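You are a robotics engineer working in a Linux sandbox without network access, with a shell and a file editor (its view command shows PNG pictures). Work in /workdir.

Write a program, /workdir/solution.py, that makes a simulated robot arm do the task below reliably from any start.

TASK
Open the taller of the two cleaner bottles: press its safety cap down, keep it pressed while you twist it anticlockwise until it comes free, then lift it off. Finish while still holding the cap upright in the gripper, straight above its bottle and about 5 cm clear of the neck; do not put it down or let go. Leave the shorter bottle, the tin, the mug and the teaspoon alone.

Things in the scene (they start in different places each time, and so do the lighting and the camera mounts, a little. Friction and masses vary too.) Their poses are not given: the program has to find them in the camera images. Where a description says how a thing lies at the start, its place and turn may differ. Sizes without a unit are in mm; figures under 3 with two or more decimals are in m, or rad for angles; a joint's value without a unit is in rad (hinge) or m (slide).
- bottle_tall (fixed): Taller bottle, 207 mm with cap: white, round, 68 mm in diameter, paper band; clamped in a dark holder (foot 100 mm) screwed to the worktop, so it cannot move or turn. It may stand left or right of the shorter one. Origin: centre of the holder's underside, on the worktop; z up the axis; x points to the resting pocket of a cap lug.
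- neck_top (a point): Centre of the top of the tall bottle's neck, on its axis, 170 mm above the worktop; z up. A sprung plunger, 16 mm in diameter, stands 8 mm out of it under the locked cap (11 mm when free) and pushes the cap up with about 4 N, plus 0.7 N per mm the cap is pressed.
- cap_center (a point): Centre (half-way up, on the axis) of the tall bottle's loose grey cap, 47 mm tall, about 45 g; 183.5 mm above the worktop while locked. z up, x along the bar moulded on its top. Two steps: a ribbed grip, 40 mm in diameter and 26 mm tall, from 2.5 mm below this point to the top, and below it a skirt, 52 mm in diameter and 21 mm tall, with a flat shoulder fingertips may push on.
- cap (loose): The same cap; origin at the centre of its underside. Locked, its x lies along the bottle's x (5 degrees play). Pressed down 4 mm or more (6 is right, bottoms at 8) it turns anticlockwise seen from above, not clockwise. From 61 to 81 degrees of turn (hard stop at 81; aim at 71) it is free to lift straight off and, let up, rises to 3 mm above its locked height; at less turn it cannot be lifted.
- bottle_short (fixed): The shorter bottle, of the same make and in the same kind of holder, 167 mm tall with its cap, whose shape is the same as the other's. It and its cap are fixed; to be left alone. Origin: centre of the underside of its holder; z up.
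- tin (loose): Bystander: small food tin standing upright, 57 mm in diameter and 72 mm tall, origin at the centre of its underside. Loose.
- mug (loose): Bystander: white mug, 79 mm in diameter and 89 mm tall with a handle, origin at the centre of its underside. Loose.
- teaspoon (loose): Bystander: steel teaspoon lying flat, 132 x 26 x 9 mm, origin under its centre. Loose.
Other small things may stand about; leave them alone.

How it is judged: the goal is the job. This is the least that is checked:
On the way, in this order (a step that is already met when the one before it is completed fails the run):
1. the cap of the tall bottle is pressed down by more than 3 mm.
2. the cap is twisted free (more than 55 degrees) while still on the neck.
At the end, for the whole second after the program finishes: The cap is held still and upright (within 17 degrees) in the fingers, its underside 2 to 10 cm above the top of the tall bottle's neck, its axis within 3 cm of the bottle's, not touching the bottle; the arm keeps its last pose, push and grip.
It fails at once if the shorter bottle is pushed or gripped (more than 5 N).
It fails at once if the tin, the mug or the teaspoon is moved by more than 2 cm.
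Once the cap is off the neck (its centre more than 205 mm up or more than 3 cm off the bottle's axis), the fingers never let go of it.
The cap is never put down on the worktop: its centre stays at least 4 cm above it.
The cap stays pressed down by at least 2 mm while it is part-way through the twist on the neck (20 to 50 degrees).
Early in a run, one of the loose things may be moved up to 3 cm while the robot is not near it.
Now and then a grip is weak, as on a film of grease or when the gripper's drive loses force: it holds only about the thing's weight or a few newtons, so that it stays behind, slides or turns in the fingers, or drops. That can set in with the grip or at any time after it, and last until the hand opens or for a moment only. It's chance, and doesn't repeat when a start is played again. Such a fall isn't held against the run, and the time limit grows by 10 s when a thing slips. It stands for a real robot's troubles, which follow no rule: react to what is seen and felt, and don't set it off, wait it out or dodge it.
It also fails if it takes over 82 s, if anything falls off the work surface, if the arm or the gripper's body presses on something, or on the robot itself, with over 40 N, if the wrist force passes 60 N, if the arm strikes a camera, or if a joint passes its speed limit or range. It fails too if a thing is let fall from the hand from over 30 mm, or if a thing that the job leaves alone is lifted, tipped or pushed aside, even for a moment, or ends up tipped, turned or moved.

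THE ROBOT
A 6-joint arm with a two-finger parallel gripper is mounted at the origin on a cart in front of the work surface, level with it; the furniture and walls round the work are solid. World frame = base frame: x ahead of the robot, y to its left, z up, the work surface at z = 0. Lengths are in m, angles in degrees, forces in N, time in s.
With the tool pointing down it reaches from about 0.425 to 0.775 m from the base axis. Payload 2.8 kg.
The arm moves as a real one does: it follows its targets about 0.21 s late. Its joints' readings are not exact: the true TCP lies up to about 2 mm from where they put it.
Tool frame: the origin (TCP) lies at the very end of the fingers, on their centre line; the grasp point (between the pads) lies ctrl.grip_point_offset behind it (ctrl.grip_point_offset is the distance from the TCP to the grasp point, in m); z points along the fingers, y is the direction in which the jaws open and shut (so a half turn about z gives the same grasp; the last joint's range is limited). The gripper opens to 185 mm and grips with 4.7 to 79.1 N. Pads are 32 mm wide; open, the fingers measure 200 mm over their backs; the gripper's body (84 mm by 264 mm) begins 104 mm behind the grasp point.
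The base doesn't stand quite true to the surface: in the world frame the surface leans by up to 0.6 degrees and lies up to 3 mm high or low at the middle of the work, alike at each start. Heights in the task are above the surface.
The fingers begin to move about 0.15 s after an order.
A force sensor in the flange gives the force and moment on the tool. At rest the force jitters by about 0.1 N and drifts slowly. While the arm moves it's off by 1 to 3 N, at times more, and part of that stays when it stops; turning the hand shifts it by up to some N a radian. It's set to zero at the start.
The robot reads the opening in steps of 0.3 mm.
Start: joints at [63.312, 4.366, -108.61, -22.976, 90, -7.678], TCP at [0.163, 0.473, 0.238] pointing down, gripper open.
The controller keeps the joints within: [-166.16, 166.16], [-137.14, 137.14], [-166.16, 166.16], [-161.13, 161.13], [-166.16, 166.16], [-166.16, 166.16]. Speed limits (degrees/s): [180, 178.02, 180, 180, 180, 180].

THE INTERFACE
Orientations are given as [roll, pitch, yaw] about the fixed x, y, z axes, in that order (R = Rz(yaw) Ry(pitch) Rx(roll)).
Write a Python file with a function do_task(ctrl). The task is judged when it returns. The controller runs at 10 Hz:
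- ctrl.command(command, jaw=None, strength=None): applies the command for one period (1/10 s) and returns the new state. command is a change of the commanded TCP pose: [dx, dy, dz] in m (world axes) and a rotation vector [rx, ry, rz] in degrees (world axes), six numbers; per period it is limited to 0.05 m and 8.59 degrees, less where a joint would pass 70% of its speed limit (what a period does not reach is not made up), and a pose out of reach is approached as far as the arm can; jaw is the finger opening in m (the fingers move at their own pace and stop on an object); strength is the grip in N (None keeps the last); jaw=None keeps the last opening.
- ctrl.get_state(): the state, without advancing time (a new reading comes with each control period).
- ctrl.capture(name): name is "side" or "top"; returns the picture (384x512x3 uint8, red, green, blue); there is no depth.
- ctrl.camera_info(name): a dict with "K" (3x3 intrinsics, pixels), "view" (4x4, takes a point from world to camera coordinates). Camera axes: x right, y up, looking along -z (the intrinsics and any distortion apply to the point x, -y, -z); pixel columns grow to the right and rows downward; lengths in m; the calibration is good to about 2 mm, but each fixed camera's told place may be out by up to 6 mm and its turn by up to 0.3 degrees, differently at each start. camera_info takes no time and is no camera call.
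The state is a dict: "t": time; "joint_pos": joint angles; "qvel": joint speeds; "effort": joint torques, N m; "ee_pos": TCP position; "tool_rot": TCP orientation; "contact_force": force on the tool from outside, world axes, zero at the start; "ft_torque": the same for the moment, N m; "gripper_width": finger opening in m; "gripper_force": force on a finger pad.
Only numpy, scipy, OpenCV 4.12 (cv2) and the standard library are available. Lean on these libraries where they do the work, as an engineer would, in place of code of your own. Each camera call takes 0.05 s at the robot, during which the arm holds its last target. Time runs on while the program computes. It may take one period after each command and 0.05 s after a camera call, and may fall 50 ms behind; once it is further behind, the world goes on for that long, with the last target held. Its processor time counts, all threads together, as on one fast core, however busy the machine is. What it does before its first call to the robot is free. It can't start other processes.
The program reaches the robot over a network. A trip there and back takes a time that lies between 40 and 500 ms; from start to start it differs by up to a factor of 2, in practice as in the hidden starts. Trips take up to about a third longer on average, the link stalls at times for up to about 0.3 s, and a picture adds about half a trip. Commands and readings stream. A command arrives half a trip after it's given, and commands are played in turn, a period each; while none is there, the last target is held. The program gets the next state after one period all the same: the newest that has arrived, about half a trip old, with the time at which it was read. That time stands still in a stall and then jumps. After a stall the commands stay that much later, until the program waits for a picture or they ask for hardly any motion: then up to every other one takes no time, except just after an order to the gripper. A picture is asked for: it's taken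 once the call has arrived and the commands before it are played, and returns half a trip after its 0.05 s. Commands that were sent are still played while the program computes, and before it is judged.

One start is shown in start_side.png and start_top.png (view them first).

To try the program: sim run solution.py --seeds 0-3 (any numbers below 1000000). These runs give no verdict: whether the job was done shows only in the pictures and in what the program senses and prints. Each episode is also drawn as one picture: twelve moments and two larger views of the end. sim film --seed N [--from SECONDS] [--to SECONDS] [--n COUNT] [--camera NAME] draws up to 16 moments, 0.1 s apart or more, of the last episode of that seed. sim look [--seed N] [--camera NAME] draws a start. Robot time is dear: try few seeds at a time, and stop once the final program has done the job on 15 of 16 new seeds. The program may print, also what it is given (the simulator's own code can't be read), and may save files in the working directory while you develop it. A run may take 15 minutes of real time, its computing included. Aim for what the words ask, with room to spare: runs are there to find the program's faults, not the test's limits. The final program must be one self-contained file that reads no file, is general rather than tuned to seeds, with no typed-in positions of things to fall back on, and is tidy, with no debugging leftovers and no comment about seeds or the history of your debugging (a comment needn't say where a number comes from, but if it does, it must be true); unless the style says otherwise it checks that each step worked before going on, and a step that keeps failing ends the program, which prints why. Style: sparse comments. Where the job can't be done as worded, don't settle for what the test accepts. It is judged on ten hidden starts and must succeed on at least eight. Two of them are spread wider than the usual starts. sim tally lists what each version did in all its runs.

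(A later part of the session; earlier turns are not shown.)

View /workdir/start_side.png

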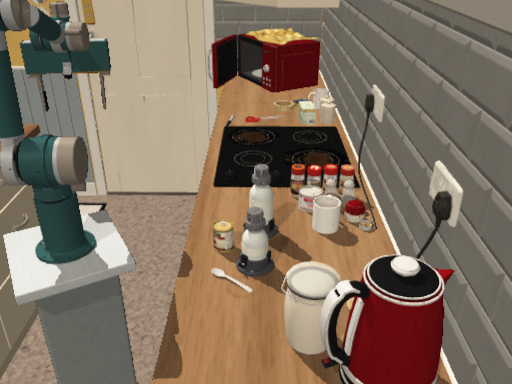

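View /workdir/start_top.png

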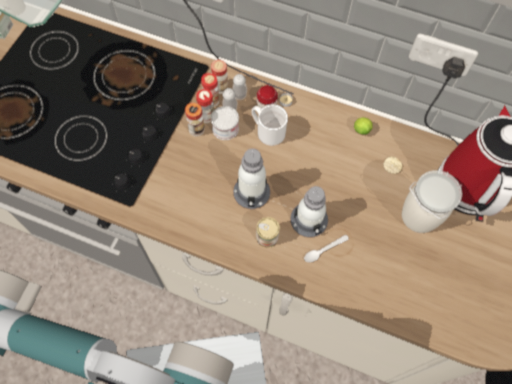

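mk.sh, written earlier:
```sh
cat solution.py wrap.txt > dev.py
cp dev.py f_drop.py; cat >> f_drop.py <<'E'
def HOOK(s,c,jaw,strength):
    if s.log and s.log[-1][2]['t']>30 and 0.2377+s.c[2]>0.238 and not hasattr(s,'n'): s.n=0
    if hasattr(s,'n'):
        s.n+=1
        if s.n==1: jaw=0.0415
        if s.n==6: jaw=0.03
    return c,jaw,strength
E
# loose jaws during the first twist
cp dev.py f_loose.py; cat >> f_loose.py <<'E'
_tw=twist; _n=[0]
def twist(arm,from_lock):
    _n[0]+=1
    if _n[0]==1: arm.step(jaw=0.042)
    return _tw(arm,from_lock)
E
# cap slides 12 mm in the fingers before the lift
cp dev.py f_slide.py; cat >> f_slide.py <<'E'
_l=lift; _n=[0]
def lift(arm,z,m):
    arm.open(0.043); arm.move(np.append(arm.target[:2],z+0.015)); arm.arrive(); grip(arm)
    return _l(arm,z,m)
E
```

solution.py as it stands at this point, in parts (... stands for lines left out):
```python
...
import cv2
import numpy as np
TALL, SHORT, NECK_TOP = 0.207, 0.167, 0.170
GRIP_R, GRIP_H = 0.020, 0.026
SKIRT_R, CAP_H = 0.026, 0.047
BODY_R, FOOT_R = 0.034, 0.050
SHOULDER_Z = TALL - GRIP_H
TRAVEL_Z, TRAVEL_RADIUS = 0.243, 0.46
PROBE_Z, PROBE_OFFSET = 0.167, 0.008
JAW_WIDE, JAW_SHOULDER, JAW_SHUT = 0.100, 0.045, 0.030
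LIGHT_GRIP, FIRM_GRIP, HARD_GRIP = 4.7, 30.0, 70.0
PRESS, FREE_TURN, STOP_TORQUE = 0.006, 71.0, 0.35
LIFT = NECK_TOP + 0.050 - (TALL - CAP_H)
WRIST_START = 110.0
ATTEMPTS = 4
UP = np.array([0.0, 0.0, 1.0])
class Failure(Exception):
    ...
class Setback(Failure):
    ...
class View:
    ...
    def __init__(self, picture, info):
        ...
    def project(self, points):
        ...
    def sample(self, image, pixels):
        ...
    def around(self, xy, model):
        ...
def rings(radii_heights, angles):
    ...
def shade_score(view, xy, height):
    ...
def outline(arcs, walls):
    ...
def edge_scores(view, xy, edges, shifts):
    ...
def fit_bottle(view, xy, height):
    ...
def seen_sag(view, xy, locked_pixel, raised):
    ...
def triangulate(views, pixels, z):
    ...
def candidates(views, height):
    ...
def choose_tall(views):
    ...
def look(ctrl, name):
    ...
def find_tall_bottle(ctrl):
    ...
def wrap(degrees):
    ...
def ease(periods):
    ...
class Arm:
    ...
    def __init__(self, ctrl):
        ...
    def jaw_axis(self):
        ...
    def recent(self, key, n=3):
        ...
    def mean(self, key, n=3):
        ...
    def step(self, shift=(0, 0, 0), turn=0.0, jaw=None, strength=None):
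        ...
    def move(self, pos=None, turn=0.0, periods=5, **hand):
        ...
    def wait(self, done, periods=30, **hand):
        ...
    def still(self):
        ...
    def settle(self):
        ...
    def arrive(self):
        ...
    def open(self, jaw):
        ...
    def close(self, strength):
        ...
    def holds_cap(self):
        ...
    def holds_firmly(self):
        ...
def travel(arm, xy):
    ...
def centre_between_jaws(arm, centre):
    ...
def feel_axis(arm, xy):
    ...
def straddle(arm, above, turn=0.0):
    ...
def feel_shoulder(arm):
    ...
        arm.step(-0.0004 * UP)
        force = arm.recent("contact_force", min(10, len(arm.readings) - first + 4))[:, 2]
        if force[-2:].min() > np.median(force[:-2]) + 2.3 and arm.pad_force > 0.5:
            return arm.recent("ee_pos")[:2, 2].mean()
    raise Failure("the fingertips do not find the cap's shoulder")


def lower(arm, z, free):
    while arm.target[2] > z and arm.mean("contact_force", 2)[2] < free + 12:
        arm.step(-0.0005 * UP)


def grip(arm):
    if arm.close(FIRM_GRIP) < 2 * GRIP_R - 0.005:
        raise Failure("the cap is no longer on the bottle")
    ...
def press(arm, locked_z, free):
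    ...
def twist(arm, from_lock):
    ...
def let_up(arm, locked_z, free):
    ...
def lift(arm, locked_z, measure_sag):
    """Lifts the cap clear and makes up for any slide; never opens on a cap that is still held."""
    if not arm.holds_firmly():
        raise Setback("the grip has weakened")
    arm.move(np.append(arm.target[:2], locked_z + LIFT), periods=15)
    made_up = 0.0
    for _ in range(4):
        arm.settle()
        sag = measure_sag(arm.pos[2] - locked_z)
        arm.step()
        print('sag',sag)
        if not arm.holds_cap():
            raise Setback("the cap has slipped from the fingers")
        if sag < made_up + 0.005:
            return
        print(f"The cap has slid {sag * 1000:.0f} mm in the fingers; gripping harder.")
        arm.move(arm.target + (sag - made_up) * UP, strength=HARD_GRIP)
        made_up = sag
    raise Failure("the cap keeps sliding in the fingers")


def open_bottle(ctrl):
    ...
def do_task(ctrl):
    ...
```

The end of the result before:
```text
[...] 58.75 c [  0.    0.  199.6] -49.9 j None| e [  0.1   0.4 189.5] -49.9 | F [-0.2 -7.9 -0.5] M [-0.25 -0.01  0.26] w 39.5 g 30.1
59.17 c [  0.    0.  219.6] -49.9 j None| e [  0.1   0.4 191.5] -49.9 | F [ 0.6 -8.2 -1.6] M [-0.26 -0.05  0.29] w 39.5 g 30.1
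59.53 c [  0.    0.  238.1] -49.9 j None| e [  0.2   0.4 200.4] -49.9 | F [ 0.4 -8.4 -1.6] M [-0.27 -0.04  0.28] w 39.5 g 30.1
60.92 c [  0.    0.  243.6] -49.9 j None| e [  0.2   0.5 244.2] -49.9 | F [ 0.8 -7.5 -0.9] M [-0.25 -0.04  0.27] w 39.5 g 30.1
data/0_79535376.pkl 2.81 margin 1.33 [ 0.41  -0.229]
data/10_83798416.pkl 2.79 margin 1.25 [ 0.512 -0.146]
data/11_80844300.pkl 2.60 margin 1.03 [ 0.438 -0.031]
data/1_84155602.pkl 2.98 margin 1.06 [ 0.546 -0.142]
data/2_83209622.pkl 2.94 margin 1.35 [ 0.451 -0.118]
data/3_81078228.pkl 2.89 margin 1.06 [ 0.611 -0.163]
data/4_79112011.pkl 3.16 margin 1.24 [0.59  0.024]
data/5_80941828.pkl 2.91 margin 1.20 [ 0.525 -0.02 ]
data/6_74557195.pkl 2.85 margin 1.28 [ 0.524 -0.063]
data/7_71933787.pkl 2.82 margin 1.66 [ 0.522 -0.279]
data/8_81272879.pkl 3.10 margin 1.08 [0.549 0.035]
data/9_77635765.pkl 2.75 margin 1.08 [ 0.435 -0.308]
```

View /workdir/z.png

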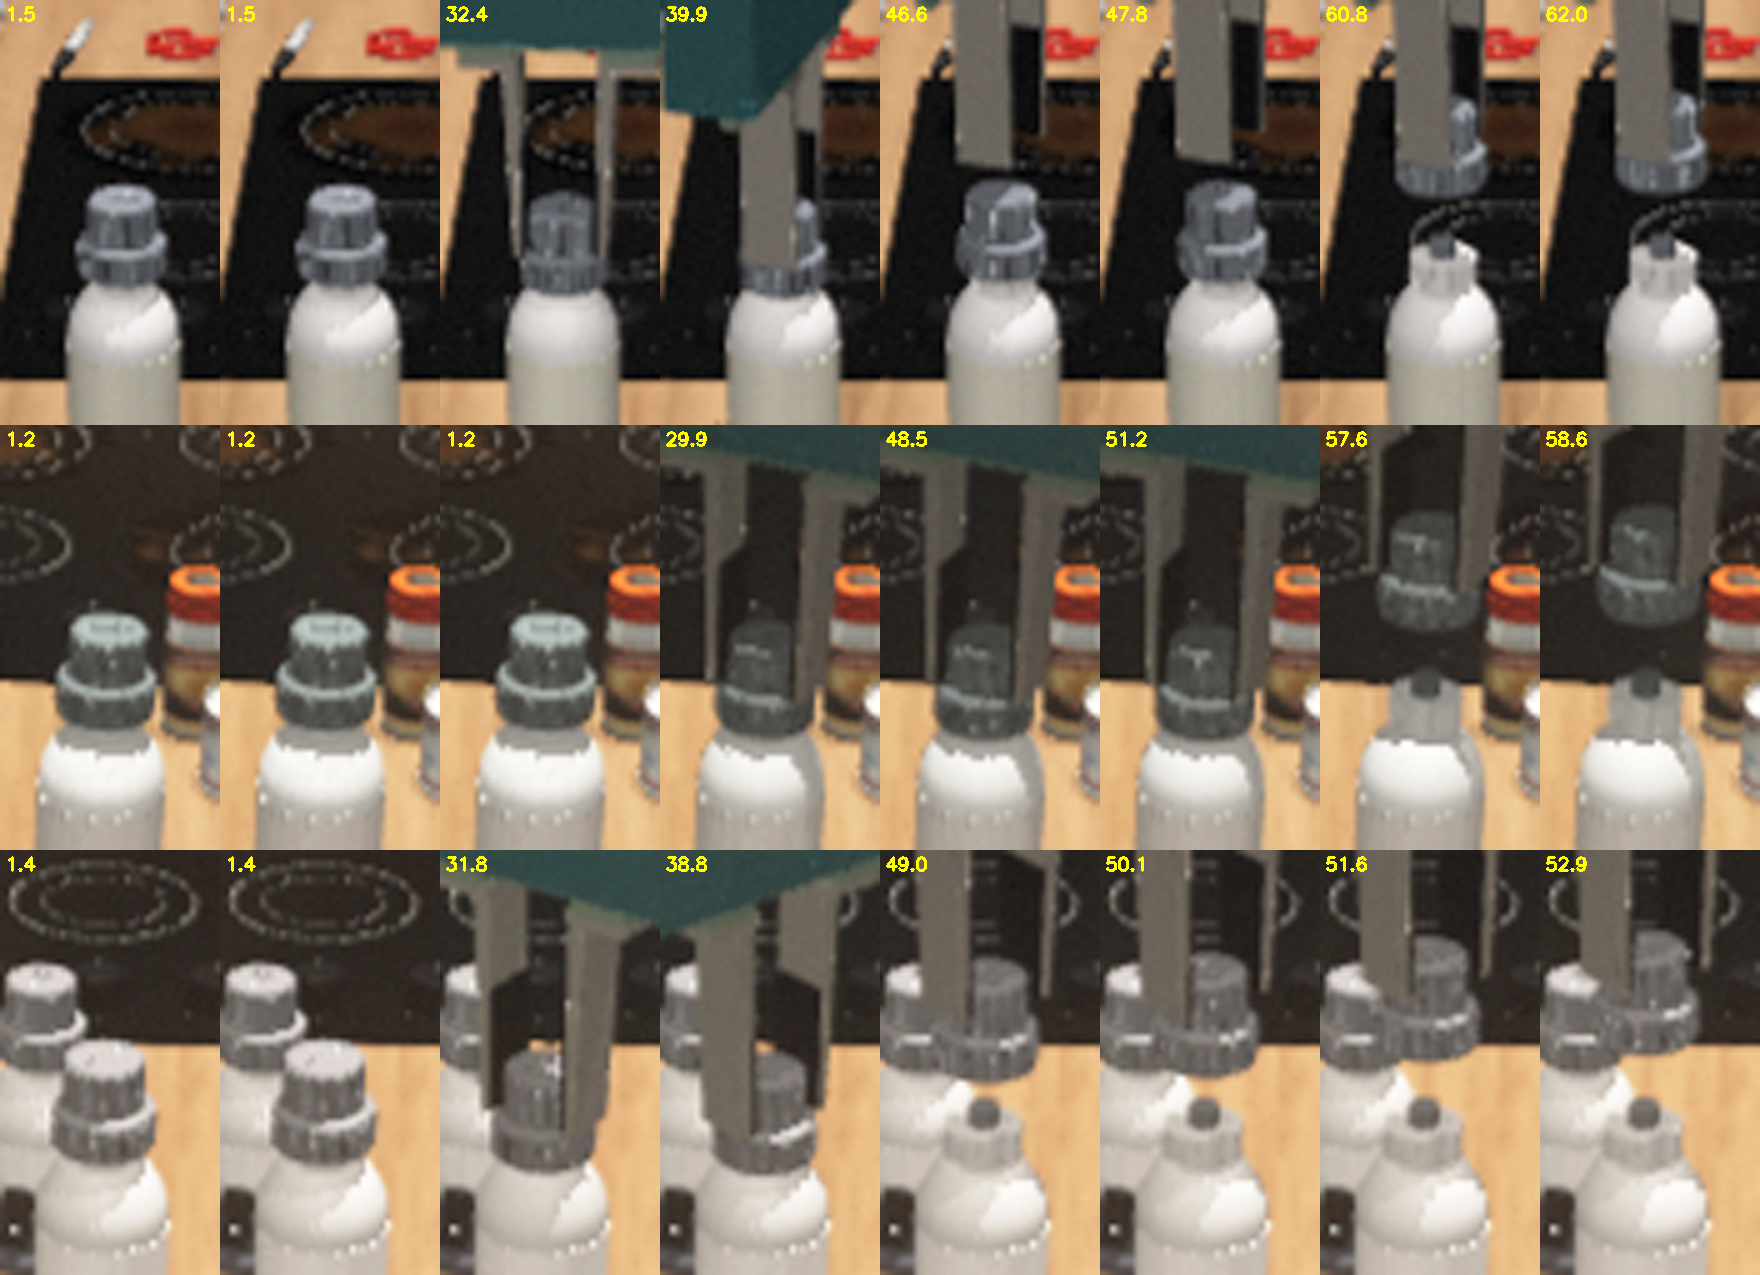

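```bash
cd /workdir; python3 - <<'E'
import pickle,glob,numpy as np
for f in sorted(glob.glob('logs/*.pkl')):
    L=pickle.load(open(f,'rb'))['log']
    i=next(k for k,(c,j,s) in enumerate(L) if s['gripper_force']>20)
    y0,m0=L[i][2]['tool_rot'][2],L[i][2]['ft_torque'][2]
    o=[]
    for c,j,s in L[i:]:
        if s['tool_rot'][2]-y0>70: break
        o.append(s['ft_torque'][2]-m0)
    print(f,'Mz over first 70 deg: %.2f..%.2f'%(min(o),max(o)))
s=open('solution.py').read()
s=''.join(l for l in s.splitlines(True) if not l.strip().startswith("print('"))
s=s.replace('''def lower(arm, z, free):
''','''def lower(arm, z, free):
    """Lowers the hand to z, or until it meets more than the plunger's push."""
''').replace('''        arm.step()
        if not arm.holds_cap():''','''        arm.wait(arm.still, 3)
        if not arm.holds_cap():''')
open('solution.py','w').write(s)
E
sed -n '/^def wrap/,$p' solution.py
```

```text
logs/12542.pkl Mz over first 70 deg: -0.04..0.06
logs/33907.pkl Mz over first 70 deg: -0.05..0.00
logs/35220.pkl Mz over first 70 deg: -0.03..0.05
logs/42082.pkl Mz over first 70 deg: -0.02..0.02
logs/58244.pkl Mz over first 70 deg: -0.03..0.06
logs/72958.pkl Mz over first 70 deg: -1.41..0.01
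logs/79126.pkl Mz over first 70 deg: -0.04..0.01
logs/9139.pkl Mz over first 70 deg: -0.05..0.01
def wrap(degrees):
    return (degrees + 180) % 360 - 180


def ease(periods):
    u = np.arange(1, periods + 1) / periods
    return u * u * (3 - 2 * u)


class Arm:
    """Keeps the commanded pose (tool down) and the readings, which arrive late."""

    def __init__(self, ctrl):
        self.ctrl = ctrl
        self.readings = [ctrl.get_state()]
        self.target, self.target_yaw = self.pos.copy(), self.readings[0]["tool_rot"][2]

    pos = property(lambda self: self.readings[-1]["ee_pos"])
    width = property(lambda self: self.readings[-1]["gripper_width"])
    yaw = property(lambda self: self.target_yaw + wrap(self.readings[-1]["tool_rot"][2] - self.target_yaw))
    pad_force = property(lambda self: self.readings[-1]["gripper_force"])

    @property
    def jaw_axis(self):
        a = np.radians(self.target_yaw)
        return np.array([np.sin(a), -np.cos(a), 0.0])

    def recent(self, key, n=3):
        return np.array([r[key] for r in self.readings[-n:]])

    def mean(self, key, n=3):
        return self.recent(key, n).mean(axis=0)

    def step(self, shift=(0, 0, 0), turn=0.0, jaw=None, strength=None):
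        state = self.ctrl.command([*shift, 0, 0, turn], jaw, strength)
        self.target, self.target_yaw = self.target + shift, self.target_yaw + turn
        if state["t"] > self.readings[-1]["t"]:
            self.readings.append(state)

    def move(self, pos=None, turn=0.0, periods=5, **hand):
        shift = np.zeros(3) if pos is None else pos - self.target
        for share in np.diff(ease(max(periods, int(abs(turn) / 5))), prepend=0):
            self.step(shift * share, turn * share, **hand)

    def wait(self, done, periods=30, **hand):
        for _ in range(periods):
            self.step(**hand)
            if done():
                return True
        return False

    def still(self):
        return np.ptp(self.recent("ee_pos"), axis=0).max() < 2e-4 and np.ptp(self.recent("joint_pos")[:, 5]) < 0.3

    def settle(self):
        # A picture is taken only once all commands are played, whatever the delay of the link.
        self.ctrl.capture("side")
        since = self.ctrl.get_state()["t"]
        self.wait(lambda: self.readings[-1]["t"] > since + 0.3 and self.still(), 15)

    def arrive(self):
        if not self.wait(lambda: np.linalg.norm(self.pos - self.target) < 0.003
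                         and abs(self.yaw - self.target_yaw) < 2 and self.still()):
            raise Failure("the arm does not reach its target")

    def open(self, jaw):
        if not self.wait(lambda: abs(self.width - jaw) < 0.0015, jaw=jaw, strength=LIGHT_GRIP):
            raise Failure("the fingers do not reach their opening")

    def close(self, strength):
        """Closes the fingers until they stop; returns the opening."""
        before = self.width
        self.wait(lambda: self.width < before - 0.002 and np.ptp(self.recent("gripper_width")) < 5e-4,
                  jaw=JAW_SHUT, strength=strength)
        return self.width

    def holds_cap(self):
        return abs(self.width - 2 * GRIP_R) < 0.003

    def holds_firmly(self):
        return self.holds_cap() and self.pad_force > FIRM_GRIP / 2


def travel(arm, xy):
    """Swings round on a low, inner arc, clear of the cooker hood, and out to above the bottle."""
    (r0, a0), (r1, a1) = ((np.hypot(p[0], p[1]), np.arctan2(p[1], p[0])) for p in (arm.target, xy))
    z0, yaw0 = arm.target[2], arm.target_yaw
    yaw1 = yaw0 + np.degrees(a1 - a0) + arm.readings[-1]["joint_pos"][5] - (WRIST_START - 90)
    for u in ease(35):
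        r = np.interp(u, [0, 0.3, 0.75, 1], [r0, TRAVEL_RADIUS, min(TRAVEL_RADIUS, r1), r1])
        a = a0 + (a1 - a0) * u
        pos = np.array([r * np.cos(a), r * np.sin(a), np.interp(u, [0, 0.3], [z0, TRAVEL_Z])])
        arm.step(pos - arm.target, yaw0 + (yaw1 - yaw0) * u - arm.target_yaw, jaw=JAW_WIDE, strength=LIGHT_GRIP)
    arm.arrive()


def centre_between_jaws(arm, centre):
    """Closes off centre, so that one finger stops on the skirt, from either side; returns the middle."""
    axis, touches = arm.jaw_axis, {}
    for _ in range(4):
        side = -1 if 1 in touches else 1
        arm.move(centre - side * PROBE_OFFSET * axis, periods=4, jaw=JAW_WIDE)
        arm.open(JAW_WIDE)
        arm.arrive()
        free = arm.mean("ft_torque")
        gap = arm.close(LIGHT_GRIP) / 2 - SKIRT_R
        side = np.sign((arm.mean("ft_torque", 2) - free) @ np.cross(axis, UP))
        along = arm.pos @ axis + side * gap
        arm.move(periods=3, jaw=JAW_WIDE)
        if gap < -0.003:
            raise Failure("the fingers do not find the cap's skirt")
        if gap > 0.001:
            touches[side] = along
        centre = centre + (np.mean([*touches.values()] or along) - centre @ axis) * axis
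        if len(touches) == 2 and abs(touches[1] - touches[-1]) < 0.008:
            return centre
    raise Failure("the touches on the cap's skirt do not agree")


def feel_axis(arm, xy):
    centre = np.append(xy, PROBE_Z)
    arm.move(centre, periods=12)
    centre = centre_between_jaws(arm, centre)
    arm.move(centre, turn=-90)
    return centre_between_jaws(arm, centre)[:2]


def straddle(arm, above, turn=0.0):
    """Brings the fingers close beside the cap's grip, above its shoulder; returns the unloaded upward force."""
    arm.move(np.append(above[:2], arm.target[2]), periods=3, jaw=JAW_WIDE)
    arm.move(above, turn, periods=8)
    arm.arrive()
    arm.move(arm.target + (above - arm.pos) * (1, 1, 0), periods=2)
    arm.open(JAW_SHOULDER)
    return arm.mean("contact_force")[2]


def feel_shoulder(arm):
    """Lowers the fingertips until they meet the plunger's preload; returns that height."""
    first = len(arm.readings)
    while arm.target[2] > SHOULDER_Z - 0.015:
        arm.step(-0.0004 * UP)
        force = arm.recent("contact_force", min(10, len(arm.readings) - first + 4))[:, 2]
        if force[-2:].min() > np.median(force[:-2]) + 2.3 and arm.pad_force > 0.5:
            return arm.recent("ee_pos")[:2, 2].mean()
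    raise Failure("the fingertips do not find the cap's shoulder")


def lower(arm, z, free):
    """Lowers the hand to z, or until it meets more than the plunger's push."""
    while arm.target[2] > z and arm.mean("contact_force", 2)[2] < free + 12:
        arm.step(-0.0005 * UP)


def grip(arm):
    if arm.close(FIRM_GRIP) < 2 * GRIP_R - 0.005:
        raise Failure("the cap is no longer on the bottle")
    if not arm.wait(lambda: arm.holds_firmly() and arm.still(), 6):
        raise Setback("the grip is weak")


def press(arm, locked_z, free):
    for _ in range(4):
        to_go = arm.pos[2] - (locked_z - PRESS)
        if abs(to_go) < 0.0006:
            break
        arm.move(arm.target - np.clip(to_go, -0.003, 0.005) * UP, periods=3)
        arm.settle()
    depth, force = locked_z - arm.pos[2], arm.mean("contact_force")[2] - free
    if not 0.0048 < depth < 0.0075 or force < 3:
        raise Setback(f"the cap does not press down ({depth * 1000:.1f} mm at {force:.1f} N)")


def twist(arm, from_lock):
    """Turns anticlockwise until the stop is felt, then eases back to the middle of the free range."""
    start, free = arm.target_yaw, arm.mean("ft_torque")[2]
    while arm.mean("ft_torque", 2)[2] > free - STOP_TORQUE:
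        turned = arm.target_yaw - start
        if turned > FREE_TURN + 32:
            raise Setback("the cap turns in the fingers")
        arm.step(turn=(2.5 if turned < FREE_TURN else 0.6) if from_lock else 1.0)
    # The pads are wound up by about 4 degrees at the stop.
    arm.move(turn=-14)
    arm.settle()


def let_up(arm, locked_z, free):
    """Raises the cap slowly past its locked height; False if the lugs hold it back."""
    while arm.target[2] < locked_z + 0.015 and arm.pos[2] < locked_z + 0.003:
        arm.step(0.00035 * UP)
        if arm.mean("contact_force", 2)[2] < free - 8:
            return False
    return arm.pos[2] >= locked_z + 0.003


def lift(arm, locked_z, measure_sag):
    """Lifts the cap clear and makes up for any slide; never opens on a cap that is still held."""
    if not arm.holds_firmly():
        raise Setback("the grip has weakened")
    arm.move(np.append(arm.target[:2], locked_z + LIFT), periods=15)
    made_up = 0.0
    for _ in range(4):
        arm.settle()
        sag = measure_sag(arm.pos[2] - locked_z)
        arm.wait(arm.still, 3)
        if not arm.holds_cap():
            raise Setback("the cap has slipped from the fingers")
        if sag < made_up + 0.005:
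            return
        print(f"The cap has slid {sag * 1000:.0f} mm in the fingers; gripping harder.")
        arm.move(arm.target + (sag - made_up) * UP, strength=HARD_GRIP)
        made_up = sag
    raise Failure("the cap keeps sliding in the fingers")


def open_bottle(ctrl):
    seen_xy, locked_pixel = find_tall_bottle(ctrl)
    arm = Arm(ctrl)
    travel(arm, seen_xy)
    xy = feel_axis(arm, seen_xy)
    yaw = arm.target_yaw
    free = straddle(arm, np.append(xy, SHOULDER_Z + 0.011))
    locked_z = feel_shoulder(arm)
    turned = unlocked = False
    for attempts_left in reversed(range(ATTEMPTS)):
        try:
            grip(arm)
            if not unlocked:
                press(arm, locked_z, free)
                from_lock, turned = not turned, True
                twist(arm, from_lock)
            unlocked = let_up(arm, locked_z, free)
            if not unlocked:
                raise Setback("the lugs still hold the cap")
            lift(arm, locked_z, lambda raised: seen_sag(look(ctrl, "side"), seen_xy, locked_pixel, raised))
            return
        except Setback as why:
            if not attempts_left:
                raise
            print(f"Taking a new grip: {why}.")
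        above = np.append(xy, locked_z + (0.012 if unlocked else 0.006))
        arm.open(JAW_SHOULDER)
        arm.move(np.append(arm.target[:2], max(above[2], arm.target[2])), periods=4)
        free = straddle(arm, above, turn=0 if unlocked else yaw - arm.target_yaw)
        lower(arm, locked_z + (0.001 if unlocked else -PRESS), free)


def do_task(ctrl):
    try:
        open_bottle(ctrl)
        print("The cap is off and held above the neck.")
    except Failure as why:
        print("Stopped:", why)
```

```bash
cd /workdir; python3 - <<'E'
s=open('solution.py').read()
a=s.index('def travel'); b=s.index('def centre_between')
s=s[:a]+'''def travel(arm, xy):
    """Swings round on a low, inner arc, clear of the cooker hood, then out to above the bottle."""
    x0, y0, z0 = arm.target
    r0, a0, a1 = np.hypot(x0, y0), np.arctan2(y0, x0), np.arctan2(xy[1], xy[0])
    yaw0 = arm.target_yaw
    # Feeling for the cap's axis turns the wrist by another 90 degrees.
    turn = np.degrees(a1 - a0) + arm.readings[-1]["joint_pos"][5] - (WRIST_START - 90)
    for u in ease(36):
        r, z = np.interp(u, [0, 0.3], [r0, TRAVEL_RADIUS]), np.interp(u, [0, 0.3], [z0, TRAVEL_Z])
        a = a0 + (a1 - a0) * u
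        arm.step(np.array([r * np.cos(a), r * np.sin(a), z]) - arm.target, yaw0 + turn * u - arm.target_yaw,
                 jaw=JAW_WIDE, strength=LIGHT_GRIP)
    arm.move(np.append(xy, TRAVEL_Z), periods=3 + int(np.linalg.norm(xy - arm.target[:2]) / 0.015))
    arm.arrive()


'''+s[b:]
s=s.replace("# The pads are wound up by about 4 degrees at the stop.","# The grip winds up by about 4 degrees against the stop.")
open('solution.py','w').write(s)
E
sim run solution.py --seeds 100-105
```

```text
seed 100: ran (52.97 s, 0.35 s of it while the program computed)
  peaks (forces smoothed over 0.04 s; joint_speed as a share of its limit): {'wrist_N': 15.64, 'joint_speed': 0.41}
  printed:
    The cap is off and held above the neck.
seed 101: ran (50.58 s, 0.47 s of it while the program computed)
  peaks (forces smoothed over 0.04 s; joint_speed as a share of its limit): {'wrist_N': 11.15, 'joint_speed': 0.41}
  printed:
    The cap has slid 7 mm in the fingers; gripping harder.
    The cap is off and held above the neck.
seed 102: ran (49.82 s, 0.51 s of it while the program computed)
  peaks (forces smoothed over 0.04 s; joint_speed as a share of its limit): {'wrist_N': 16.83, 'joint_speed': 0.41}
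  printed:
    The cap is off and held above the neck.
seed 103: ran (50.25 s, 0.72 s of it while the program computed)
  peaks (forces smoothed over 0.04 s; joint_speed as a share of its limit): {'wrist_N': 11.31, 'joint_speed': 0.41}
  printed:
    The cap is off and held above the neck.
seed 104: ran (50.97 s, 0.4 s of it while the program computed)
  peaks (forces smoothed over 0.04 s; joint_speed as a share of its limit): {'wrist_N': 16.93, 'joint_speed': 0.41}
  printed:
    The cap is off and held above the neck.
seed 105: ran (47.78 s, 0.42 s of it while the program computed)
  peaks (forces smoothed over 0.04 s; joint_speed as a share of its limit): {'wrist_N': 15.82, 'joint_speed': 0.4}
  printed:
    The cap is off and held above the neck.
seed 100 drawn, picture: /workdir/pics/film_31_100.png
seed 101 drawn, picture: /workdir/pics/film_31_101.png
seed 102 drawn, picture: /workdir/pics/film_31_102.png
seed 103 drawn, picture: /workdir/pics/film_31_103.png
seed 104 drawn, picture: /workdir/pics/film_31_104.png
seed 105 drawn, picture: /workdir/pics/film_31_105.png
6 run
```

```bash
cd /workdir; cat > ends.py <<'E'
import cv2,sys,glob,numpy as np
t=[]
for f in sys.argv[1:]:
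    im=cv2.imread(f)[675:,600:][40:300,170:430]; im=cv2.resize(im,None,fx=2.2,fy=2.2,interpolation=cv2.INTER_CUBIC)
    cv2.putText(im,f[-7:-4],(5,25),0,.9,(0,255,255),2); t.append(im)
while len(t)%3: t.append(0*t[0])
cv2.imwrite('z.png',np.vstack([np.hstack(t[i:i+3]) for i in range(0,len(t),3)]))
E
python3 ends.py pics/film_31_10*.png; sim film --seed 101 --from 42 --to 50.5 --n 12
```

View /workdir/z.png

```text
picture: /workdir/pics/part_1_101.png
```

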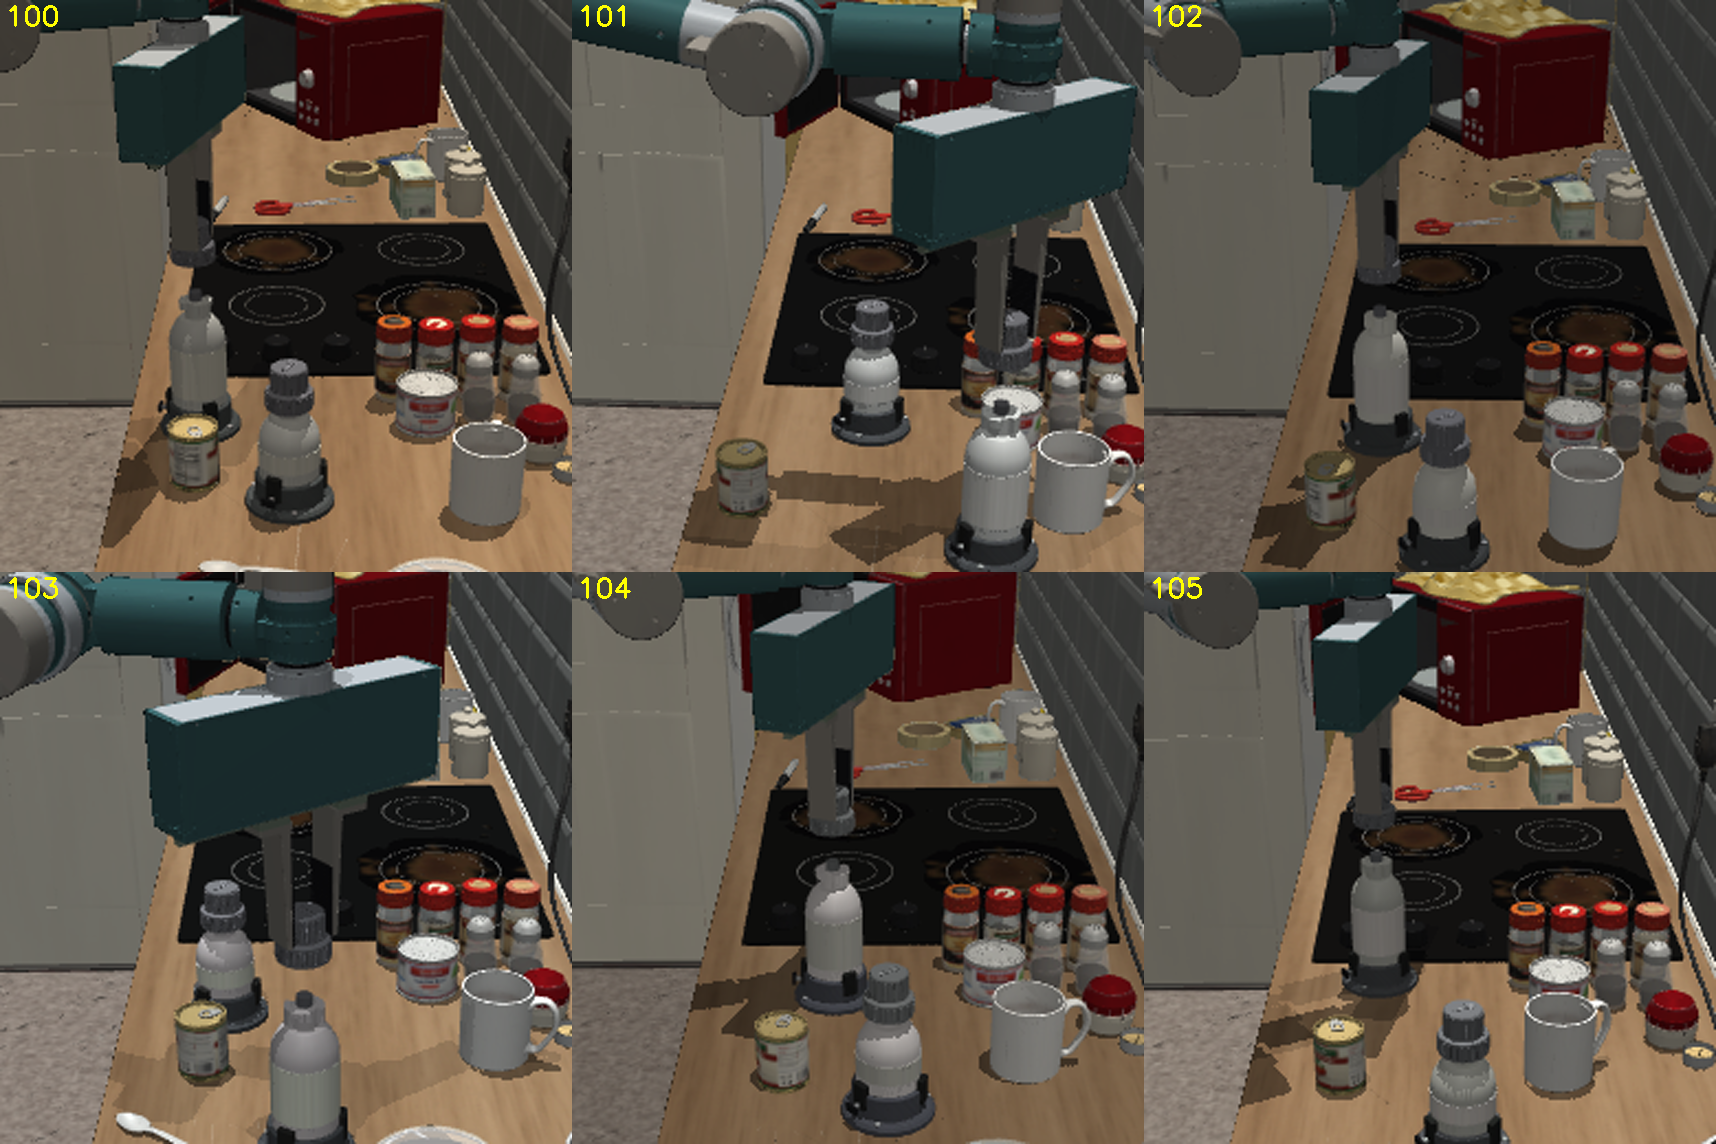

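```bash
cd /workdir; sim run solution.py --seeds 106-115 | grep -v drawn; python3 ends.py $(ls pics/film_*_1{06,07,08,09,10,11,12,13,14,15}.png); sim tally
```

View /workdir/z.png

```text
seed 106: ran (47.66 s, 0.62 s of it while the program computed)
  peaks (forces smoothed over 0.04 s; joint_speed as a share of its limit): {'wrist_N': 11.51, 'joint_speed': 0.41}
  printed:
    The cap is off and held above the neck.
seed 107: ran (50.47 s, 0.45 s of it while the program computed)
  peaks (forces smoothed over 0.04 s; joint_speed as a share of its limit): {'wrist_N': 10.62, 'joint_speed': 0.41}
  printed:
    The cap is off and held above the neck.
seed 108: ran (46.69 s, 0.42 s of it while the program computed)
  peaks (forces smoothed over 0.04 s; joint_speed as a share of its limit): {'wrist_N': 16.31, 'joint_speed': 0.41}
  printed:
    The cap is off and held above the neck.
seed 109: ran (67.58 s, 0.35 s of it while the program computed)
  peaks (forces smoothed over 0.04 s; joint_speed as a share of its limit): {'wrist_N': 20.99, 'joint_speed': 0.42}
  printed:
    Taking a new grip: the cap turns in the fingers.
    The cap is off and held above the neck.
seed 110: ran (66.44 s, 0.33 s of it while the program computed)
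  peaks (forces smoothed over 0.04 s; joint_speed as a share of its limit): {'wrist_N': 15.4, 'joint_speed': 0.42}
  printed:
    Taking a new grip: the cap turns in the fingers.
    The cap is off and held above the neck.
seed 111: ran (47.09 s, 0.37 s of it while the program computed)
  peaks (forces smoothed over 0.04 s; joint_speed as a share of its limit): {'wrist_N': 11.34, 'joint_speed': 0.41}
  printed:
    The cap is off and held above the neck.
seed 112: ran (61.82 s, 0.39 s of it while the program computed)
  peaks (forces smoothed over 0.04 s; joint_speed as a share of its limit): {'wrist_N': 12.03, 'joint_speed': 0.42}
  printed:
    Taking a new grip: the cap turns in the fingers.
    The cap is off and held above the neck.
seed 113: ran (46.22 s, 0.48 s of it while the program computed)
  peaks (forces smoothed over 0.04 s; joint_speed as a share of its limit): {'wrist_N': 11.18, 'joint_speed': 0.41}
  printed:
    The cap is off and held above the neck.
seed 114: ran (49.57 s, 0.32 s of it while the program computed)
  peaks (forces smoothed over 0.04 s; joint_speed as a share of its limit): {'wrist_N': 14.39, 'joint_speed': 0.41}
  printed:
    The cap is off and held above the neck.
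seed 115: ran (50.23 s, 0.42 s of it while the program computed)
  peaks (forces smoothed over 0.04 s; joint_speed as a share of its limit): {'wrist_N': 16.81, 'joint_speed': 0.41}
  printed:
    The cap is off and held above the neck.
10 run
version 1, probe.py: 12 runs, on seeds 0-11; peak wrist force 0 N, highest fall 0 mm, largest shift of a thing to be left alone 0 mm
version 2, e1.py: 1 runs, on seeds 1; peak wrist force 6 N, highest fall 0 mm, largest shift of a thing to be left alone 0 mm
version 3, e2.py: 1 runs, on seeds 2; peak wrist force 32 N, highest fall 0 mm, largest shift of a thing to be left alone 0 mm
version 4, e3.py: 1 runs, on seeds 2; peak wrist force 13 N, highest fall 0 mm, largest shift of a thing to be left alone 0 mm
version 5, dev.py: 4 runs, on seeds 2-5; peak wrist force 19 N, highest fall 0 mm, largest shift of a thing to be left alone 0 mm
version 6, f_drop.py: 2 runs, on seeds 6-7; peak wrist force 39 N, highest fall 31 mm, largest shift of a thing to be left alone 0 mm
version 7, f_mid.py: 1 runs, on seeds 8; peak wrist force 41 N, highest fall 0 mm, largest shift of a thing to be left alone 0 mm
version 8, f_drop.py: 1 runs, on seeds 6; peak wrist force 15 N, highest fall 34 mm, largest shift of a thing to be left alone 0 mm
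version 9, f_loose.py: 1 runs, on seeds 7; peak wrist force 12 N, highest fall 0 mm, largest shift of a thing to be left alone 0 mm
version 10, f_slide.py: 1 runs, on seeds 9; peak wrist force 10 N, highest fall 1 mm, largest shift of a thing to be left alone 0 mm
version 11, solution.py as it stands: 16 runs, on seeds 100-115; peak wrist force 21 N, highest fall 0 mm, largest shift of a thing to be left alone 0 mm
```

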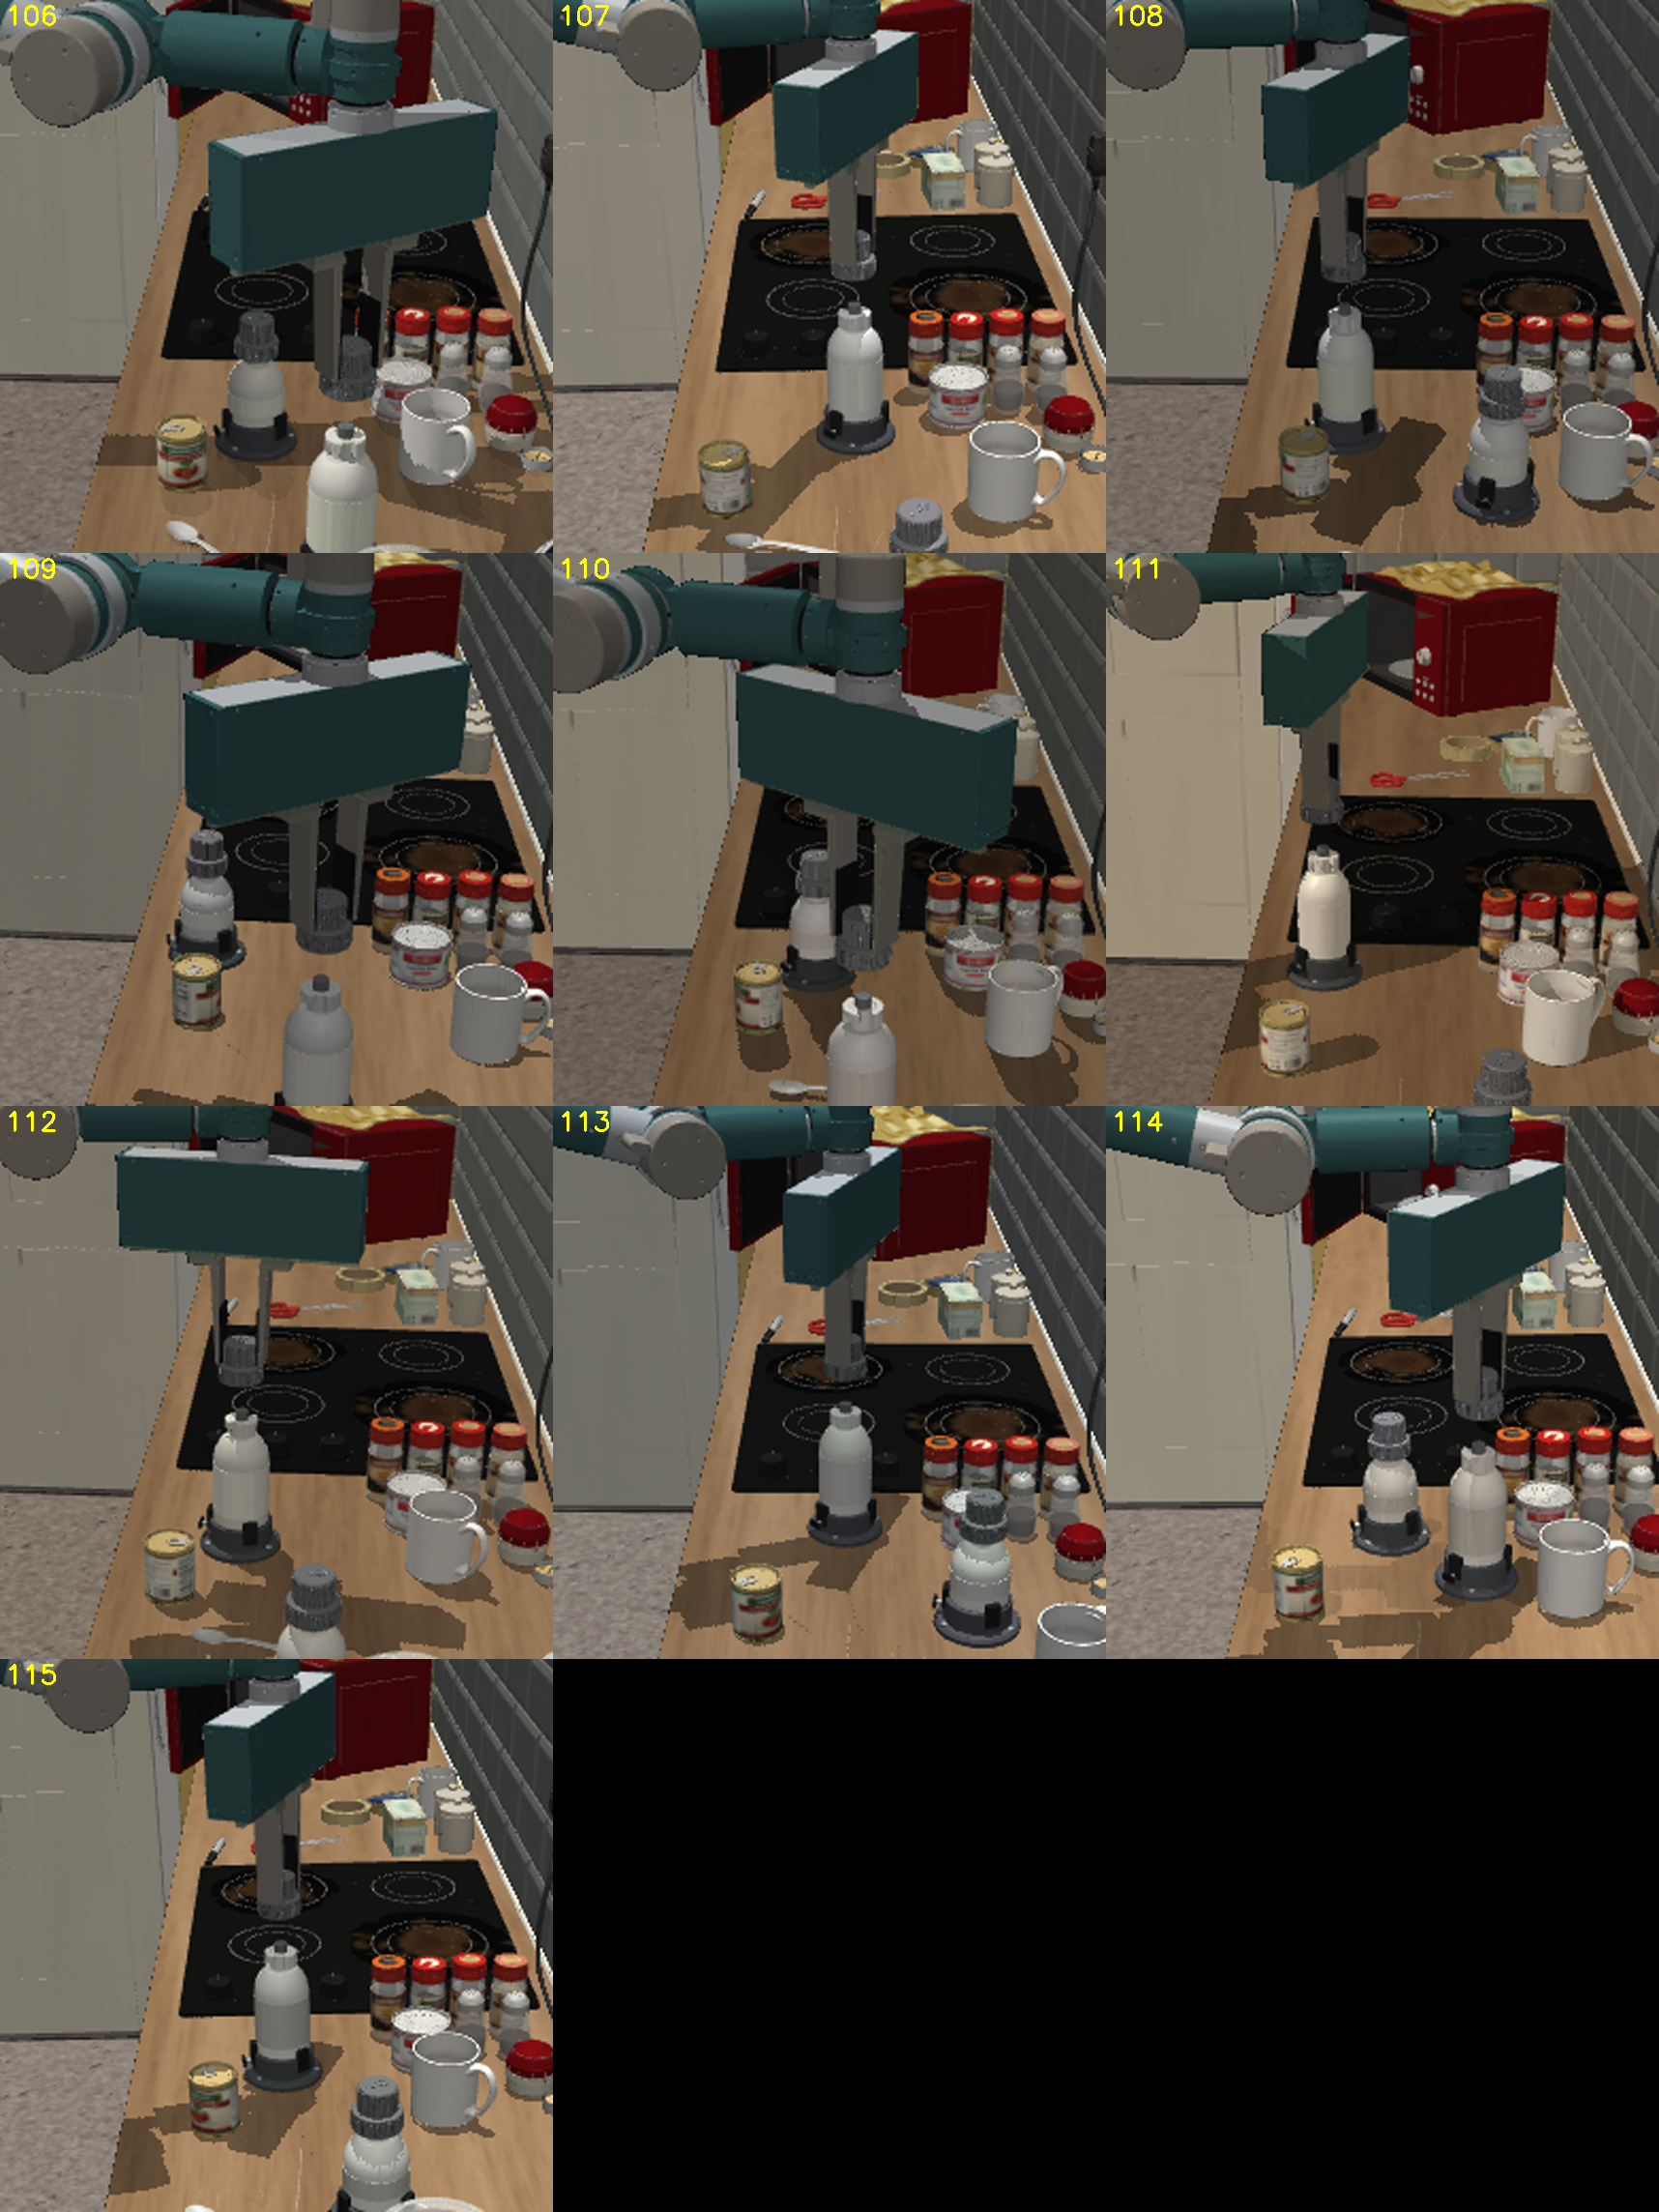

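```bash
cd /workdir; mkdir -p scratch; mv probe.py mont.py z.py vis.py tv.py e?.py f_*.py dev.py show.py ends.py wrap.txt mk.sh m_*.png z.png data logs scratch/; rm -rf __pycache__; grep -n "print\|#\|open(" solution.py; python3 - <<'E'
import re
s=open('solution.py').read()
print([n for n in set(re.findall(r'\b[A-Z_]{2,}\b',s))|set(re.findall(r'def (\w+)',s)) if len(re.findall(r'\b%s\b'%n,s))<2], s.count('\n'))
E
ls; sim tally | tail -1
```

```text
221:        # A picture is taken only once all commands are played, whatever the delay of the link.
231:    def open(self, jaw):
254:    # Feeling for the cap's axis turns the wrist by another 90 degrees.
271:        arm.open(JAW_WIDE)
302:    arm.open(JAW_SHOULDER)
350:    # The grip winds up by about 4 degrees against the stop.
378:        print(f"The cap has slid {sag * 1000:.0f} mm in the fingers; gripping harder.")
408:            print(f"Taking a new grip: {why}.")
410:        arm.open(JAW_SHOULDER)
419:        print("The cap is off and held above the neck.")
421:        print("Stopped:", why)
['INTER_LINEAR', 'do_task'] 421
pics
scratch
solution.py
start_side.png
start_top.png
version 11, solution.py as it stands: 16 runs, on seeds 100-115; peak wrist force 21 N, highest fall 0 mm, largest shift of a thing to be left alone 0 mm
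```

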